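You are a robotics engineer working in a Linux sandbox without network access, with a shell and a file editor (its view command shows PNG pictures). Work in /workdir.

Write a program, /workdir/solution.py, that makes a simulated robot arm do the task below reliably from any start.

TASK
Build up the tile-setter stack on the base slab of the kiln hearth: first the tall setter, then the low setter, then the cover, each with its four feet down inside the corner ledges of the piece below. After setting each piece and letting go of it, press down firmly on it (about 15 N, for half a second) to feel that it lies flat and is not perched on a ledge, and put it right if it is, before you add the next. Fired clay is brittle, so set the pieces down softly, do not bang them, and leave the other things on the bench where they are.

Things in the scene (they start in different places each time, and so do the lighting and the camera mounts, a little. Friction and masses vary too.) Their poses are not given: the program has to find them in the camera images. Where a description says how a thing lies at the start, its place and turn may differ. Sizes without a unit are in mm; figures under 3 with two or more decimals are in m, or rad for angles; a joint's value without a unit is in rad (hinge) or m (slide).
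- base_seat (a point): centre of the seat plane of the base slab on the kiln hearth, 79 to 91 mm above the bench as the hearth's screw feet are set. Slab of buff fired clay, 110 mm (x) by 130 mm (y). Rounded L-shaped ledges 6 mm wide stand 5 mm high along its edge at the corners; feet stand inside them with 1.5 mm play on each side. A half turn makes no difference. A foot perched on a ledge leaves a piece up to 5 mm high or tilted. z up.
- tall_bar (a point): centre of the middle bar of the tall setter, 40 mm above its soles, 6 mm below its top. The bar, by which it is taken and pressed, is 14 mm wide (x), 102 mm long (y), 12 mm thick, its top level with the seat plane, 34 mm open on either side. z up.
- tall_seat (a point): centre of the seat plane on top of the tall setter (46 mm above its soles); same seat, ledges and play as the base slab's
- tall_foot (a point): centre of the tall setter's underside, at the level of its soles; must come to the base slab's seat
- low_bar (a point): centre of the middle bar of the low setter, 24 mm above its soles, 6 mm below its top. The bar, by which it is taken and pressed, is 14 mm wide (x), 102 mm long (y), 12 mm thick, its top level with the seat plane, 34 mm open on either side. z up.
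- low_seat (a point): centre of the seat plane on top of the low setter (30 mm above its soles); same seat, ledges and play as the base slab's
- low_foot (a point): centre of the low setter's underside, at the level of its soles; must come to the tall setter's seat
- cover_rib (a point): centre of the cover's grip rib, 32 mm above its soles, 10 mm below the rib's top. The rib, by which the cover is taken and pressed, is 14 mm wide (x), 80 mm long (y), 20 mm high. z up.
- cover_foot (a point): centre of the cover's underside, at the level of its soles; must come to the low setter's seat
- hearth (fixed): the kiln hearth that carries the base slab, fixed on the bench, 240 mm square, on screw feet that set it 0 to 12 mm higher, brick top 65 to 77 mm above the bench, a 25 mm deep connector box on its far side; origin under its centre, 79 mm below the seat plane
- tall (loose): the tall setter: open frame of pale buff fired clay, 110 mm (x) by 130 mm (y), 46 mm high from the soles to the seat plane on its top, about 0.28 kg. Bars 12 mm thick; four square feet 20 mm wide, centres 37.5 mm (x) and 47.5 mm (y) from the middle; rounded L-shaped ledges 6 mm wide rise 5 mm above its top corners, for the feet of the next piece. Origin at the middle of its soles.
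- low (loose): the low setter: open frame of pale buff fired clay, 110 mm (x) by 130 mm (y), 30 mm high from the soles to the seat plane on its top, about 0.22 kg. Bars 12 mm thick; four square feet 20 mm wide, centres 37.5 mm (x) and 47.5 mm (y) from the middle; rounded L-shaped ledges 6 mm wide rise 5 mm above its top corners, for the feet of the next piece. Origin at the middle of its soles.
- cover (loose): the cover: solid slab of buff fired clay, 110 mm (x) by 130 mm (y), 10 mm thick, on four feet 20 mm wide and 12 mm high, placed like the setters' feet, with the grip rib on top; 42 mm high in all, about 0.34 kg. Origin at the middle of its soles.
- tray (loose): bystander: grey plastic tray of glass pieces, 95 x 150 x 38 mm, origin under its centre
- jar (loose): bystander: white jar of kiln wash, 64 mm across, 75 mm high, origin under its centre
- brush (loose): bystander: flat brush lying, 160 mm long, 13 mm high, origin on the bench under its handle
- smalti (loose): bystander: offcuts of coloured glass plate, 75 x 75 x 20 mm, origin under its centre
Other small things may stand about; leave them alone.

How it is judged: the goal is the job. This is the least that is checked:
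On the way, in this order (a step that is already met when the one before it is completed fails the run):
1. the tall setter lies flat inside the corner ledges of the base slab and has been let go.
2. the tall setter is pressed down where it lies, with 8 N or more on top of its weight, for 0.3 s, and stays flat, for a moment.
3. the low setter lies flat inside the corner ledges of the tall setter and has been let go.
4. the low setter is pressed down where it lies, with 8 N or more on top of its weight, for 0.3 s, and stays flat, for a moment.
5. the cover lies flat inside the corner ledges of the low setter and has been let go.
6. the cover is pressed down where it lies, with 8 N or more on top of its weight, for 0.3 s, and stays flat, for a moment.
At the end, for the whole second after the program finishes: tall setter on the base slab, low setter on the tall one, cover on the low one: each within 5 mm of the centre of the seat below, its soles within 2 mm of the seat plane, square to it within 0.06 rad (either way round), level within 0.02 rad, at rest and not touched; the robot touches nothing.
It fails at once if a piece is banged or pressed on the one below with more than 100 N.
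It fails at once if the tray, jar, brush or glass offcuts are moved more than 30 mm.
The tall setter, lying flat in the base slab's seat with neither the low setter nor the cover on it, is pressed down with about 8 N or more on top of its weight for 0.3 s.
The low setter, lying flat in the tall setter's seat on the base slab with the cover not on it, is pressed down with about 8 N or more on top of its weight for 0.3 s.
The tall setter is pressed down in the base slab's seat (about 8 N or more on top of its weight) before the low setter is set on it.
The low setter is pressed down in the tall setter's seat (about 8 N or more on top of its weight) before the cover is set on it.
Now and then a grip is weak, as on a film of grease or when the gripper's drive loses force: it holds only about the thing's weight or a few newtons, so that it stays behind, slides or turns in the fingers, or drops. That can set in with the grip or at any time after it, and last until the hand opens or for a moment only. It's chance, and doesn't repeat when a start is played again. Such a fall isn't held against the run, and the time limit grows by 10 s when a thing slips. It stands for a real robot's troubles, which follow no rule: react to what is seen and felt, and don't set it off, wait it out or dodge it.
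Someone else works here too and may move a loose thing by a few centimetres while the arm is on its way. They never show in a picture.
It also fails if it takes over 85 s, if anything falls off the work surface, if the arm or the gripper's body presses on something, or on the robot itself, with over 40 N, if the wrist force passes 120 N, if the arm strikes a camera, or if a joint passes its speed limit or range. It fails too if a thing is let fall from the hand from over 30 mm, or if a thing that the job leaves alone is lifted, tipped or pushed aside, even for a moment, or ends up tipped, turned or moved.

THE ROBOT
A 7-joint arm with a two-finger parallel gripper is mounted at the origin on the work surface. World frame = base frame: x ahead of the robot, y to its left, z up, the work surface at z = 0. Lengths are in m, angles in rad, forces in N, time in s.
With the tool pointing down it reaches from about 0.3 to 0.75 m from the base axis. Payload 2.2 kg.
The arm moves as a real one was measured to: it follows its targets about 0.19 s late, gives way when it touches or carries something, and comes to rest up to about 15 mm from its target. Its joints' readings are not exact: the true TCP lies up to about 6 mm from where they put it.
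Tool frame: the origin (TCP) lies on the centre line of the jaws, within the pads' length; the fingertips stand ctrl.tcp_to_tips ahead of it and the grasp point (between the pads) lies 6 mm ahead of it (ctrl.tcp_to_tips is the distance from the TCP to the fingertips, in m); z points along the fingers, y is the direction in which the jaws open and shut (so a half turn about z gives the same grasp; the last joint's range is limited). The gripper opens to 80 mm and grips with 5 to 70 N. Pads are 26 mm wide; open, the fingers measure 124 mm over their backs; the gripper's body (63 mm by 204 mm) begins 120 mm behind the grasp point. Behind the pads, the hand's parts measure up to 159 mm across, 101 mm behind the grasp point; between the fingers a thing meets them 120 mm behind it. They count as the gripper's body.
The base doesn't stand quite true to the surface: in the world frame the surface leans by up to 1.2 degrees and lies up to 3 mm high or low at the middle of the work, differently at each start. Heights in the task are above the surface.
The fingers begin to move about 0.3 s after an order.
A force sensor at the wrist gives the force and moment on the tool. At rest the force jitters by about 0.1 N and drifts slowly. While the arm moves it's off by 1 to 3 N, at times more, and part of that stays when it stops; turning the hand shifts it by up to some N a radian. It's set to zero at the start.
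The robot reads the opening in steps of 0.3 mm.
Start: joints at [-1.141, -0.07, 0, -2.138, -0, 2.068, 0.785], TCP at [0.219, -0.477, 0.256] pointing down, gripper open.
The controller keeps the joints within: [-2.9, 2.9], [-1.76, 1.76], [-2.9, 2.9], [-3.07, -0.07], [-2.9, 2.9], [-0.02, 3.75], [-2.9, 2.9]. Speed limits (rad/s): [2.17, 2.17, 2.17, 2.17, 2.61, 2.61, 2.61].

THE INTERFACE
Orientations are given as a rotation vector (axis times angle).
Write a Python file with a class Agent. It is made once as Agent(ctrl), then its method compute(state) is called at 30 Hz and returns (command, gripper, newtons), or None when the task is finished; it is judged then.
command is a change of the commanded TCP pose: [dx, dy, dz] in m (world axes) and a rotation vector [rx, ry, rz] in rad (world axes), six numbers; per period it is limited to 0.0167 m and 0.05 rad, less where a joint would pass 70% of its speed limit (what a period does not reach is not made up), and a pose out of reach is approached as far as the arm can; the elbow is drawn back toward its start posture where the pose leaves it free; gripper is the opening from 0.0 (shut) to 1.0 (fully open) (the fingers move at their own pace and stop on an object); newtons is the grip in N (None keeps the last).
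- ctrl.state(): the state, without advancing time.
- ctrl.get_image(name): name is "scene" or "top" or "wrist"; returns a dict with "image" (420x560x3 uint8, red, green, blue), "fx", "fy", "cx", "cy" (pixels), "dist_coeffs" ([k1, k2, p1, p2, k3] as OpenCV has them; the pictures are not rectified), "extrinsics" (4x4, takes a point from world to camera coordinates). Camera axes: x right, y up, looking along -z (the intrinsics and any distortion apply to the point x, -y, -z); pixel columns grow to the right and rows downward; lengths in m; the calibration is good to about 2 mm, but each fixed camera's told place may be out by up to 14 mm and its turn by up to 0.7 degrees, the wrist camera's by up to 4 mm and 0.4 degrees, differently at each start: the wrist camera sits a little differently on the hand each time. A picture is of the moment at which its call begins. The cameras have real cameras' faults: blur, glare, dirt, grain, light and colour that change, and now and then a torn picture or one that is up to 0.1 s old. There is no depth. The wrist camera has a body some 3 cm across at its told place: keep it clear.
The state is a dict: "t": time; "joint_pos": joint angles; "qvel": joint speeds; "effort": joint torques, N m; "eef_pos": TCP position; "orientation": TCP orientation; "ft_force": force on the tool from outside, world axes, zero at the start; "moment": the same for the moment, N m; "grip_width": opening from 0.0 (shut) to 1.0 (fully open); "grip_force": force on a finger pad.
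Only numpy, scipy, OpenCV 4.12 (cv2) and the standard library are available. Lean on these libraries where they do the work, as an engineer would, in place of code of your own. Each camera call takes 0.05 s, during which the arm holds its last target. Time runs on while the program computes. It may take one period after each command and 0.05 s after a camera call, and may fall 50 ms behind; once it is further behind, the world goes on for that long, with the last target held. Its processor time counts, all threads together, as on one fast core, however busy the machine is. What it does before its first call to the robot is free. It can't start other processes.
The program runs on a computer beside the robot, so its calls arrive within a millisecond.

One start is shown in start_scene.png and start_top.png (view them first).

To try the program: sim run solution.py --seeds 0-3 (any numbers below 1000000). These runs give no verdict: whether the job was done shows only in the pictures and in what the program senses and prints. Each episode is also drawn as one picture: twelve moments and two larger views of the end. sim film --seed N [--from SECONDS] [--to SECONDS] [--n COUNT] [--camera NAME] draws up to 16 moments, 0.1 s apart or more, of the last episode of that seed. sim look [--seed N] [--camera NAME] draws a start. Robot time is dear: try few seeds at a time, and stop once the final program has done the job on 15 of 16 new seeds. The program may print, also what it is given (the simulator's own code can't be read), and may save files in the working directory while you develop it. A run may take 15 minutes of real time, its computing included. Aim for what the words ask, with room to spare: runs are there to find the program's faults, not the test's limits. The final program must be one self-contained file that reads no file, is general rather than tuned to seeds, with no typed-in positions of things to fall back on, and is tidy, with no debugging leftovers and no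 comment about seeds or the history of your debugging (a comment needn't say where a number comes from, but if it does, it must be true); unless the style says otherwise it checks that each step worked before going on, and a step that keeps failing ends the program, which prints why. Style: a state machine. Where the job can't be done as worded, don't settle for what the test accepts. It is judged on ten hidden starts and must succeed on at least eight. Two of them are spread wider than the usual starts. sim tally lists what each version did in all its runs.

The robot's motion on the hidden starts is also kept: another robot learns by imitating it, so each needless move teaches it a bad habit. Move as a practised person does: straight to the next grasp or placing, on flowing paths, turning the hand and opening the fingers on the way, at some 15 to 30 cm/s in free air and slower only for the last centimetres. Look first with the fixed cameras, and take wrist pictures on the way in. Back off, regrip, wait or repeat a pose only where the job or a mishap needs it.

View /workdir/start_scene.png

View /workdir/start_top.png

```bash
cd /workdir; ls -la; sim --help; sim run --help; sim look --help; sim film --help; nproc; python3 -V; python3 -c "import numpy, scipy, cv2; print(numpy.__version__, scipy.__version__, cv2.__version__)"; pip list 2>/dev/null
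```

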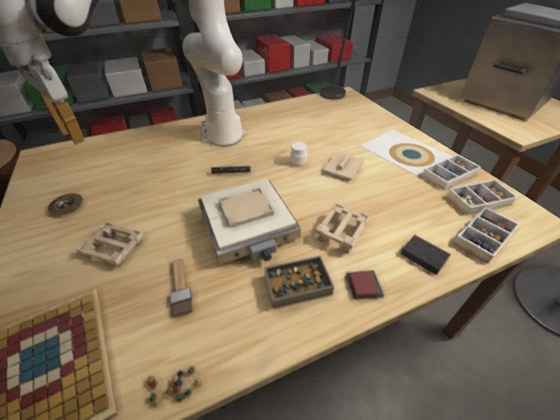

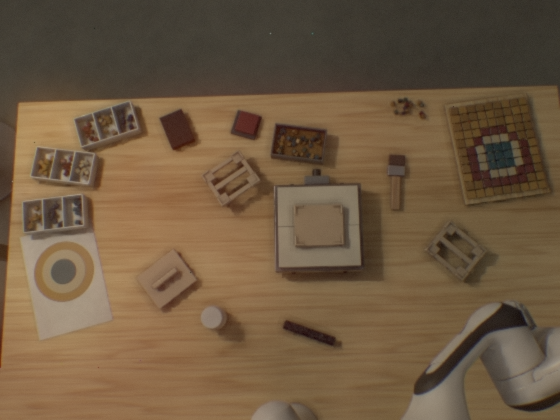

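```text
total 624
drwxr-xr-x  3 agent agent   4096 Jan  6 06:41 .
drwxr-xr-x 23 root  root    4096 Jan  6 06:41 ..
drwxr-xr-x  2 agent agent   4096 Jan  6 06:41 pics
-rw-r--r--  1 agent agent 347462 Jan  1  1970 start_scene.png
-rw-r--r--  1 agent agent 278316 Jan  1  1970 start_top.png
usage: sim [-h] {run,look,film,tally} ...

positional arguments:
  {run,look,film,tally}

options:
  -h, --help            show this help message and exit
usage: sim run [-h] [--seeds SEEDS] [--film] program

positional arguments:
  program

options:
  -h, --help     show this help message and exit
  --seeds SEEDS
  --film
usage: sim look [-h] [--seed SEED] [--camera CAMERA]

options:
  -h, --help       show this help message and exit
  --seed SEED
  --camera CAMERA
usage: sim film [-h] [--seed SEED] [--from START] [--to STOP] [--n N]
                [--camera CAMERA]

options:
  -h, --help       show this help message and exit
  --seed SEED
  --from START
  --to STOP
  --n N
  --camera CAMERA
4
Python 3.13.15
2.3.5 1.16.1 4.12.0
```

```bash
cd /workdir; for s in 0 1 2; do sim look --seed $s; done; sim look --seed 0 --camera wrist; ls -la pics; sim tally
```

```text
picture: /workdir/pics/look_1.png
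picture: /workdir/pics/look_2.png
picture: /workdir/pics/look_3.png
picture: /workdir/pics/look_4.png
total 1380
drwxr-xr-x 2 agent agent   4096 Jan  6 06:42 .
drwxr-xr-x 3 agent agent   4096 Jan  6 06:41 ..
-rw-r--r-- 1 agent agent 493274 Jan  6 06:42 look_1.png
-rw-r--r-- 1 agent agent 298471 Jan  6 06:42 look_2.png
-rw-r--r-- 1 agent agent 296874 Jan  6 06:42 look_3.png
-rw-r--r-- 1 agent agent 310696 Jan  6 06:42 look_4.png
no runs yet
```

View /workdir/pics/look_1.png

View /workdir/pics/look_2.png

View /workdir/pics/look_4.png

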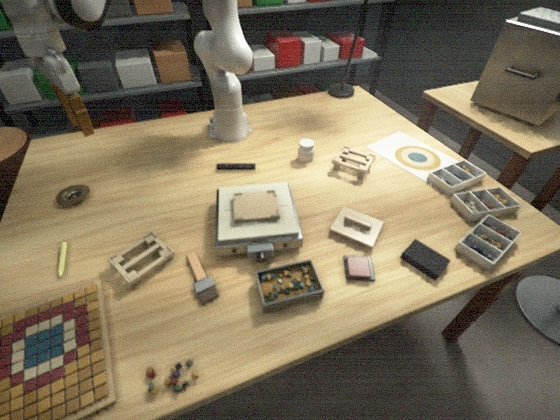

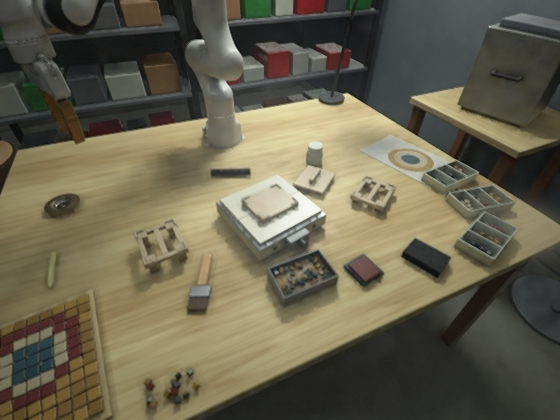

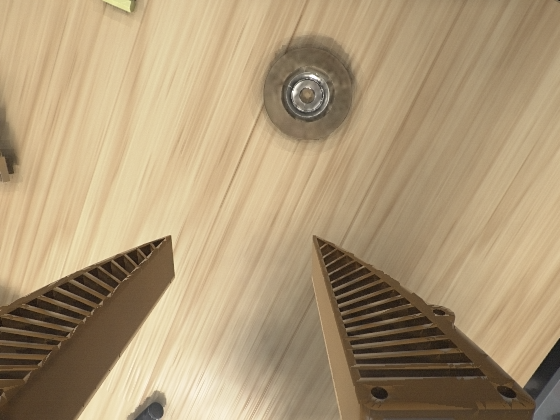

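```bash
mkdir -p /workdir/dev/data; cd /workdir; cat > dev/probe0.py <<'E'
import numpy as np, pickle, time, os
class Agent:
    def __init__(s, ctrl):
        s.c=ctrl; s.n=0
        print([a for a in dir(ctrl) if not a.startswith('_')], ctrl.tcp_to_tips)
    def compute(s, st):
        np.set_printoptions(precision=4,suppress=True)
        d={'st':st,'im':[]}
        for n in ['top','scene','wrist','top','scene']:
            im=s.c.get_image(n); d['im'].append((n,im))
        for n,im in d['im'][:3]:
            print(n,{k:v for k,v in im.items() if k!='image'})
        print(st)
        k=len([f for f in os.listdir('/workdir/dev/data') if f.startswith('p0_')])
        pickle.dump(d,open('/workdir/dev/data/p0_%d_%d.pkl'%(k,os.getpid()),'wb'))
        return None
E
time sim run dev/probe0.py --seeds 0-1; ls dev/data pics
```

```text
seed 0: ran (1.55 s)
  peaks (forces smoothed over 0.04 s; joint_speed as a share of its limit): {'wrist_N': 0.04, 'joint_speed': 0.0}
  printed:
    ['PlanningError', 'get_image', 'state', 'tcp_to_tips'] 0.025
    top {'fx': 537.7166666666667, 'fy': 537.7166666666667, 'cx': 285.21666666666664, 'cy': 222.56666666666666, 'dist_coeffs': array([-0.0057,  0.    ,  0.    ,  0.    ,  0.    ]), 'extrinsics': array([[-0.0276, -0.9995, -0.0139,  0.0007],
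           [ 0.9782, -0.0299,  0.2054, -0.5723],
           [-0.2057, -0.0079,  0.9786, -1.3858],
           [ 0.    ,  0.    ,  0.    ,  1.    ]])}
    scene {'fx': 295.60125, 'fy': 294.805, 'cx': 276.90125, 'cy': 203.38375, 'dist_coeffs': array([ 0.057, -0.05 ,  0.   ,  0.   ,  0.   ]), 'extrinsics': array([[ 0.3662,  0.9304,  0.0176, -0.2017],
           [-0.6383,  0.2374,  0.7322,  0.2882],
           [ 0.6771, -0.2794,  0.6808, -1.3136],
           [ 0.    ,  0.    ,  0.    ,  1.    ]])}
    wrist {'fx': 341.15375, 'fy': 340.78625, 'cx': 281.90625, 'cy': 209.00125, 'dist_coeffs': array([-0.055 ,  0.063 , -0.001 ,  0.0001, -0.0207]), 'extrinsics': array([[-0.9092, -0.4164,  0.0011, -0.025 ],
           [ 0.4037, -0.8819, -0.2434, -0.4771],
           [ 0.1023, -0.2209,  0.9699, -0.5485],
           [ 0.    ,  0.    ,  0.    ,  1.    ]])}
    {'t': 0.0, 'joint_pos': array([-1.1409, -0.0695,  0.    , -2.1377, -0.    ,  2.0679,  0.785 ]), 'qvel': array([-0.0024, -0.0008, -0.0019,  0.0001,  0.0015,  0.0029,  0.0005]), 'effort': array([ -0.1423, -27.5768,  -0.1915,  22.7289,   0.5553,   2.4264,
            -0.0107]), 'eef_pos': array([ 0.2188, -0.4773,  0.2559]), 'orientation': array([-2.644 ,  1.6965,  0.0003]), 'ft_force': array([0., 0., 0.]), 'moment': array([-0.0017, -0.0011, -0.0025]), 'grip_force': 0.0, 'grip_width': 1.0017391304347827}
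seed 1: ran (1.55 s)
  peaks (forces smoothed over 0.04 s; joint_speed as a share of its limit): {'wrist_N': 0.07, 'joint_speed': 0.0}
  printed:
    ['PlanningError', 'get_image', 'state', 'tcp_to_tips'] 0.025
    top {'fx': 537.7166666666667, 'fy': 537.7166666666667, 'cx': 285.21666666666664, 'cy': 222.56666666666666, 'dist_coeffs': array([-0.0057,  0.    ,  0.    ,  0.    ,  0.    ]), 'extrinsics': array([[-0.0362, -0.9993, -0.013 ,  0.0335],
           [ 0.9798, -0.0381,  0.1963, -0.5585],
           [-0.1967, -0.0057,  0.9805, -1.408 ],
           [ 0.    ,  0.    ,  0.    ,  1.    ]])}
    scene {'fx': 295.60125, 'fy': 294.805, 'cx': 276.90125, 'cy': 203.38375, 'dist_coeffs': array([ 0.057, -0.05 ,  0.   ,  0.   ,  0.   ]), 'extrinsics': array([[ 0.3989,  0.917 ,  0.0036, -0.2293],
           [-0.5956,  0.2561,  0.7613,  0.2788],
           [ 0.6972, -0.3058,  0.6483, -1.2997],
           [ 0.    ,  0.    ,  0.    ,  1.    ]])}
    wrist {'fx': 341.15375, 'fy': 340.78625, 'cx': 281.90625, 'cy': 209.00125, 'dist_coeffs': array([-0.055 ,  0.063 , -0.001 ,  0.0001, -0.0207]), 'extrinsics': array([[-0.9092, -0.4164,  0.0011, -0.025 ],
           [ 0.4036, -0.882 , -0.2434, -0.4771],
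           [ 0.1023, -0.2209,  0.9699, -0.5485],
           [ 0.    ,  0.    ,  0.    ,  1.    ]])}
    {'t': 0.0, 'joint_pos': array([-1.141 , -0.0695,  0.    , -2.1377,  0.    ,  2.068 ,  0.785 ]), 'qvel': array([-0.0021, -0.0003,  0.0028,  0.0021,  0.0014,  0.002 ,  0.001 ]), 'effort': array([  0.4297, -27.6787,   0.4118,  22.7095,   0.5766,   2.4204,
            -0.0132]), 'eef_pos': array([ 0.2188, -0.4773,  0.2559]), 'orientation': array([-2.644 ,  1.6965,  0.0003]), 'ft_force': array([0., 0., 0.]), 'moment': array([ 0.0025, -0.0057,  0.0017]), 'grip_force': 0.0, 'grip_width': 1.0017391304347827}
2 run
dev/data:
p0_0_1131.pkl
p0_1_1132.pkl

pics:
look_1.png
look_2.png
look_3.png
look_4.png

real	0m6.713s
user	0m0.051s
sys	0m0.024s
```

```bash
cd /workdir; sed -i '/print/d; /for n,im in d/d' dev/probe0.py; sim run dev/probe0.py --seeds 2-15 | grep -c ran; cat > dev/a.py <<'E'
import pickle,glob,numpy as np,cv2
from scipy.spatial.transform import Rotation as R
np.set_printoptions(precision=4,suppress=True)
fs=sorted(glob.glob('data/p0_*'),key=lambda f:int(f.split('_')[2][:-4]))
print(fs)
T=[]
for f in fs:
    d=pickle.load(open(f,'rb'))
    st=d['st']; H=np.eye(4); H[:3,:3]=R.from_rotvec(st['orientation']).as_matrix(); H[:3,3]=st['eef_pos']
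    if f==fs[0]: print(np.linalg.inv(H)@np.linalg.inv(d['im'][2][1]['extrinsics']), H)
    print([np.linalg.inv(d['im'][i][1]['extrinsics'])[:3,3] for i in range(3)])
    T.append(d['im'][0][1]['image'][60:400,:,::-1])
for k in range(0,16,8):
    cv2.imwrite('top%d.png'%k,np.vstack([np.hstack(T[k+i:k+i+2]) for i in range(0,8,2)]))
E
cd dev; python3 a.py
```

```text
14
['data/p0_0_1131.pkl', 'data/p0_1_1132.pkl', 'data/p0_2_1639.pkl', 'data/p0_4_1640.pkl', 'data/p0_3_1642.pkl', 'data/p0_5_1644.pkl', 'data/p0_6_2178.pkl', 'data/p0_9_2610.pkl', 'data/p0_7_2613.pkl', 'data/p0_8_2616.pkl', 'data/p0_10_3105.pkl', 'data/p0_11_3722.pkl', 'data/p0_12_3725.pkl', 'data/p0_13_3729.pkl', 'data/p0_14_4038.pkl', 'data/p0_15_4734.pkl']
[[-0.0003  0.97    0.2431  0.0711]
 [ 1.      0.0006 -0.001   0.0247]
 [-0.0011  0.2431 -0.97   -0.1601]
 [ 0.      0.      0.      1.    ]] [[ 0.4167 -0.909  -0.0001  0.2188]
 [-0.909  -0.4167  0.0002 -0.4773]
 [-0.0003  0.     -1.      0.2559]
 [ 0.      0.      0.      1.    ]]
[array([ 0.2747, -0.0274,  1.4736]), array([ 1.1472, -0.2478,  0.6868]), array([ 0.226 , -0.5523,  0.416 ])]
[array([0.2715, 0.0042, 1.4905]), array([ 1.1637, -0.2586,  0.6312]), array([ 0.226 , -0.5523,  0.416 ])]
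[array([ 0.26  , -0.0051,  1.4985]), array([ 1.1613, -0.2368,  0.6632]), array([ 0.226 , -0.5523,  0.4159])]
[array([ 0.2477, -0.0092,  1.491 ]), array([ 1.1522, -0.2451,  0.675 ]), array([ 0.2261, -0.5523,  0.416 ])]
[array([ 0.267 , -0.0064,  1.4922]), array([ 1.1701, -0.2162,  0.6698]), array([ 0.226 , -0.5523,  0.416 ])]
[array([ 0.2615, -0.0135,  1.475 ]), array([ 1.1573, -0.2588,  0.6642]), array([ 0.226 , -0.5523,  0.4159])]
[array([ 0.3058, -0.0174,  1.4899]), array([ 1.1601, -0.2416,  0.6715]), array([ 0.226 , -0.5523,  0.416 ])]
[array([ 0.2278, -0.035 ,  1.4699]), array([ 1.133 , -0.2612,  0.6457]), array([ 0.2261, -0.5523,  0.4159])]
[array([0.2931, 0.0071, 1.4899]), array([ 1.1893, -0.2351,  0.6381]), array([ 0.226 , -0.5523,  0.416 ])]
[array([0.2865, 0.0144, 1.4973]), array([ 1.1583, -0.2241,  0.6488]), array([ 0.226 , -0.5523,  0.416 ])]
[array([ 0.3088, -0.0259,  1.5026]), array([ 1.159 , -0.2331,  0.6607]), array([ 0.226 , -0.5523,  0.416 ])]
[array([0.2419, 0.0015, 1.4945]), array([ 1.135 , -0.2172,  0.6692]), array([ 0.226 , -0.5523,  0.416 ])]
[array([0.2469, 0.0217, 1.4768]), array([ 1.143 , -0.2213,  0.6861]), array([ 0.226 , -0.5523,  0.416 ])]
[array([ 0.3026, -0.0083,  1.5022]), array([ 1.175 , -0.2366,  0.6639]), array([ 0.226 , -0.5523,  0.416 ])]
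[array([0.2672, 0.0177, 1.4846]), array([ 1.1573, -0.239 ,  0.6688]), array([ 0.226 , -0.5523,  0.416 ])]
[array([ 0.2574, -0.02  ,  1.4934]), array([ 1.1439, -0.2735,  0.6455]), array([ 0.226 , -0.5523,  0.4159])]
```

View /workdir/dev/top0.png

View /workdir/dev/top8.png

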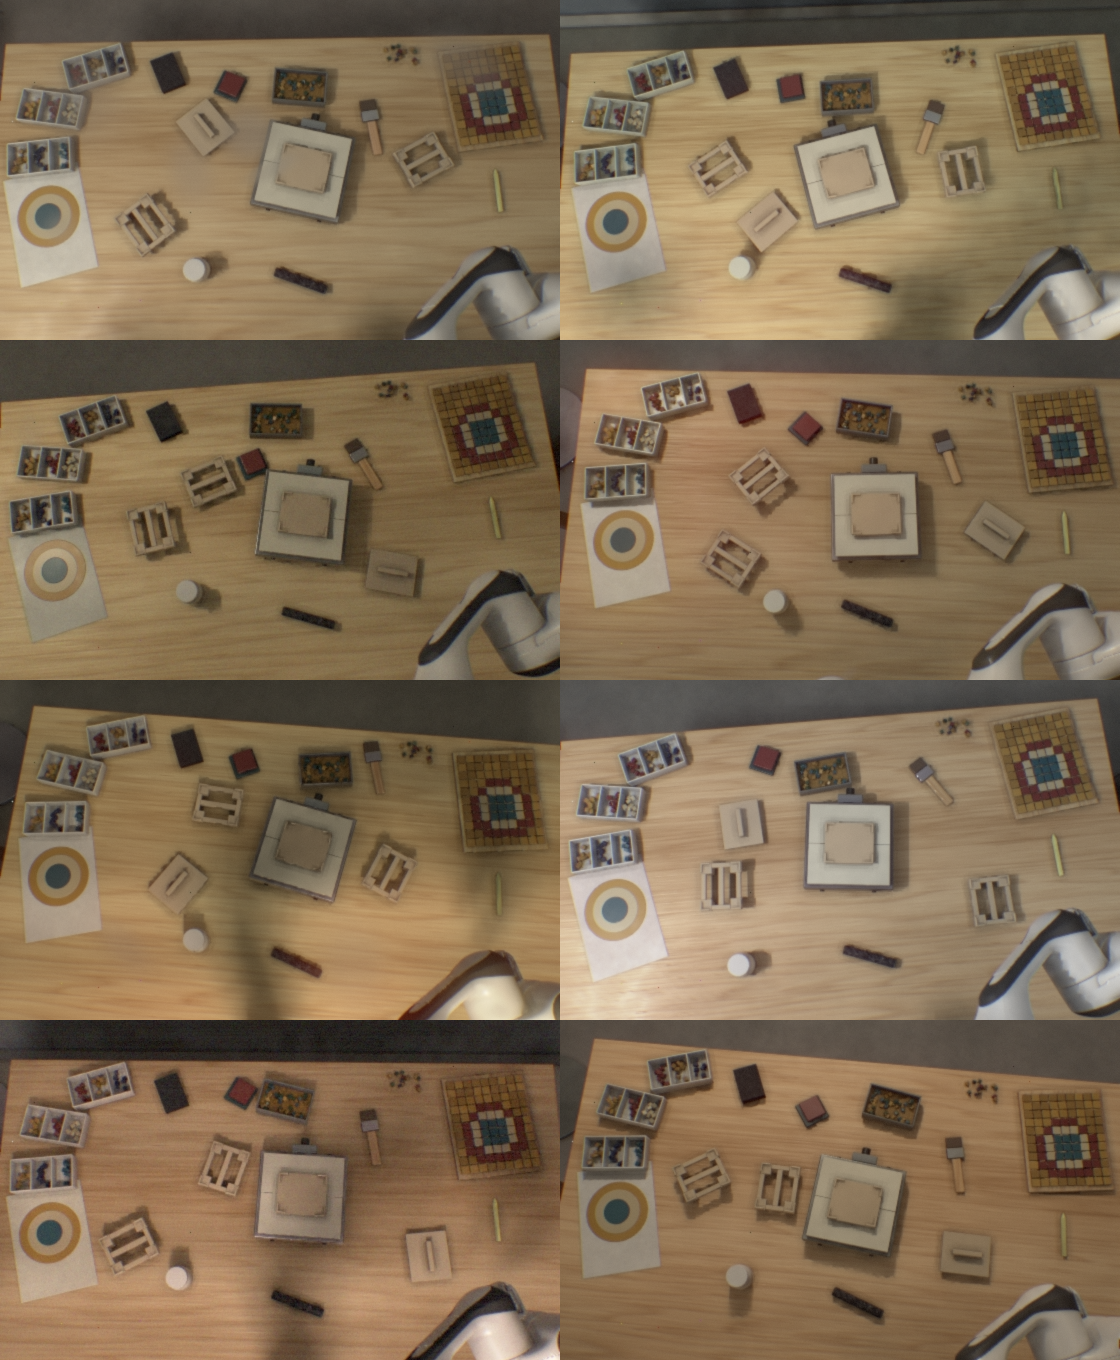

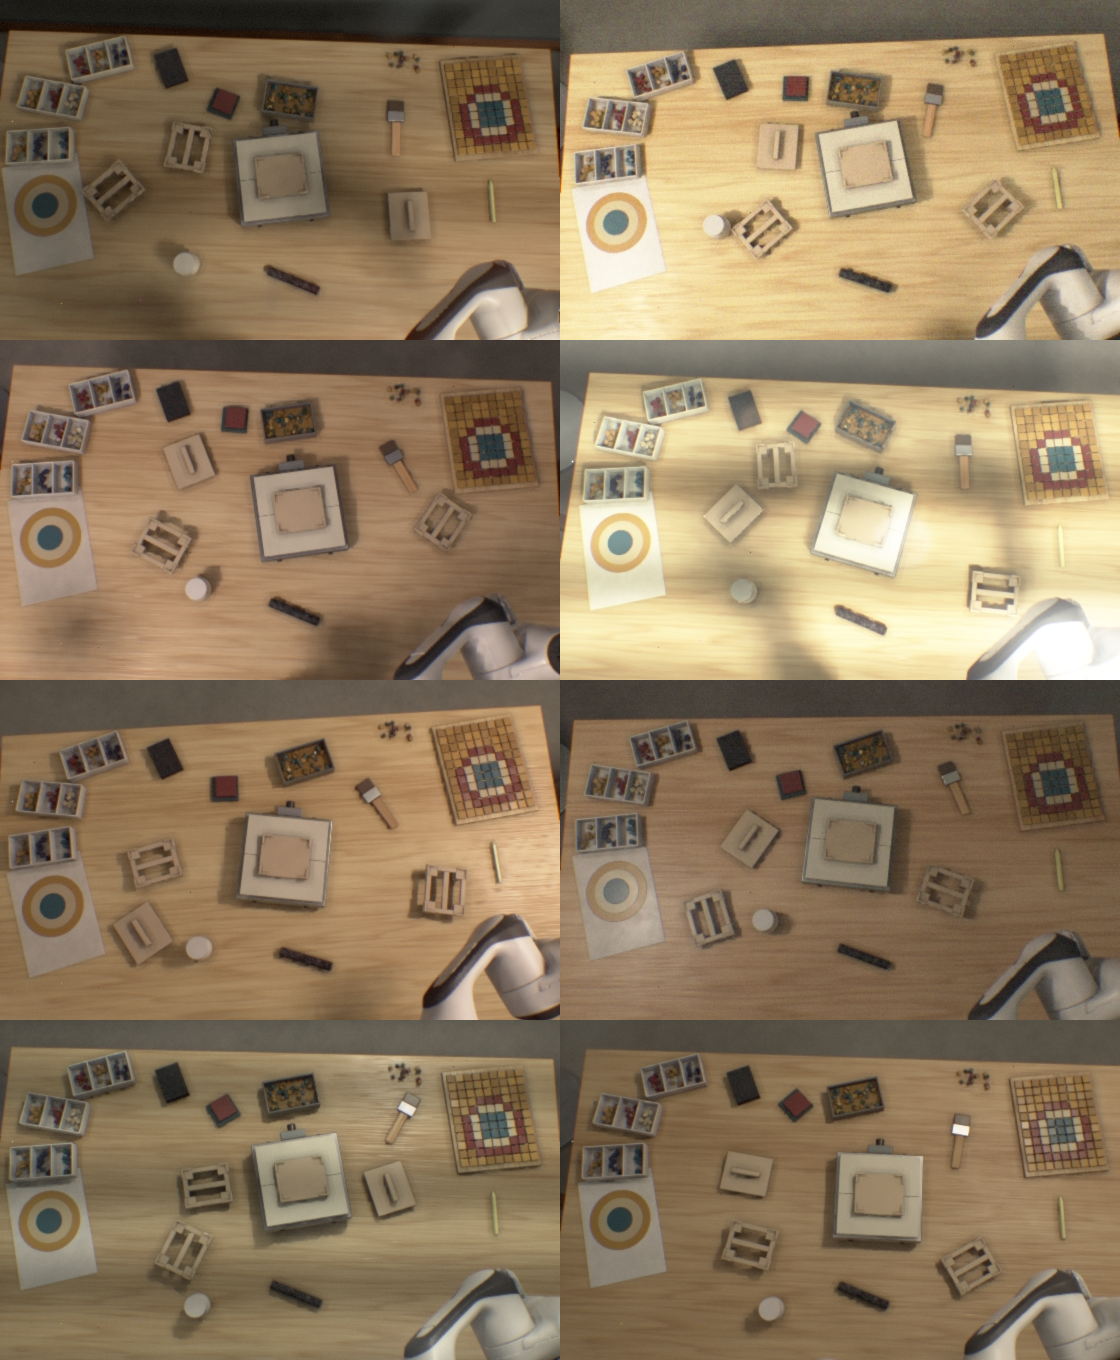

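```bash
cd /workdir; cat > dev/b.py <<'E'
import pickle,numpy as np,cv2
d=pickle.load(open('dev/data/p0_0_1131.pkl','rb'))
im=d['im'][0][1]
def back(im,u,v,z):
    K=np.array([[im['fx'],0,im['cx']],[0,im['fy'],im['cy']],[0,0,1]])
    x,y=cv2.undistortPoints(np.array([[[u,v]]],float),K,im['dist_coeffs']).ravel()
    T=np.linalg.inv(im['extrinsics']); r=T[:3,:3]@[x,-y,-1]; o=T[:3,3]
    return o+r*(z-o[2])/r[2]
for n,u,v,z in [('low',423,219,.03),('h',304,229,.085),('cover',206,186,.03),('tall',146,282,.046)]: print(n,back(im,u,v,z))
print(back(im,440,209,.03)-back(im,407,229,.03))
E
python3 dev/b.py
```

```text
low [ 0.57666862 -0.39319054  0.03      ]
h [ 0.54785934 -0.06511384  0.085     ]
cover [0.68916168 0.20227787 0.03      ]
tall [0.42456244 0.35910301 0.046     ]
[ 0.05316865 -0.09457401  0.        ]
```

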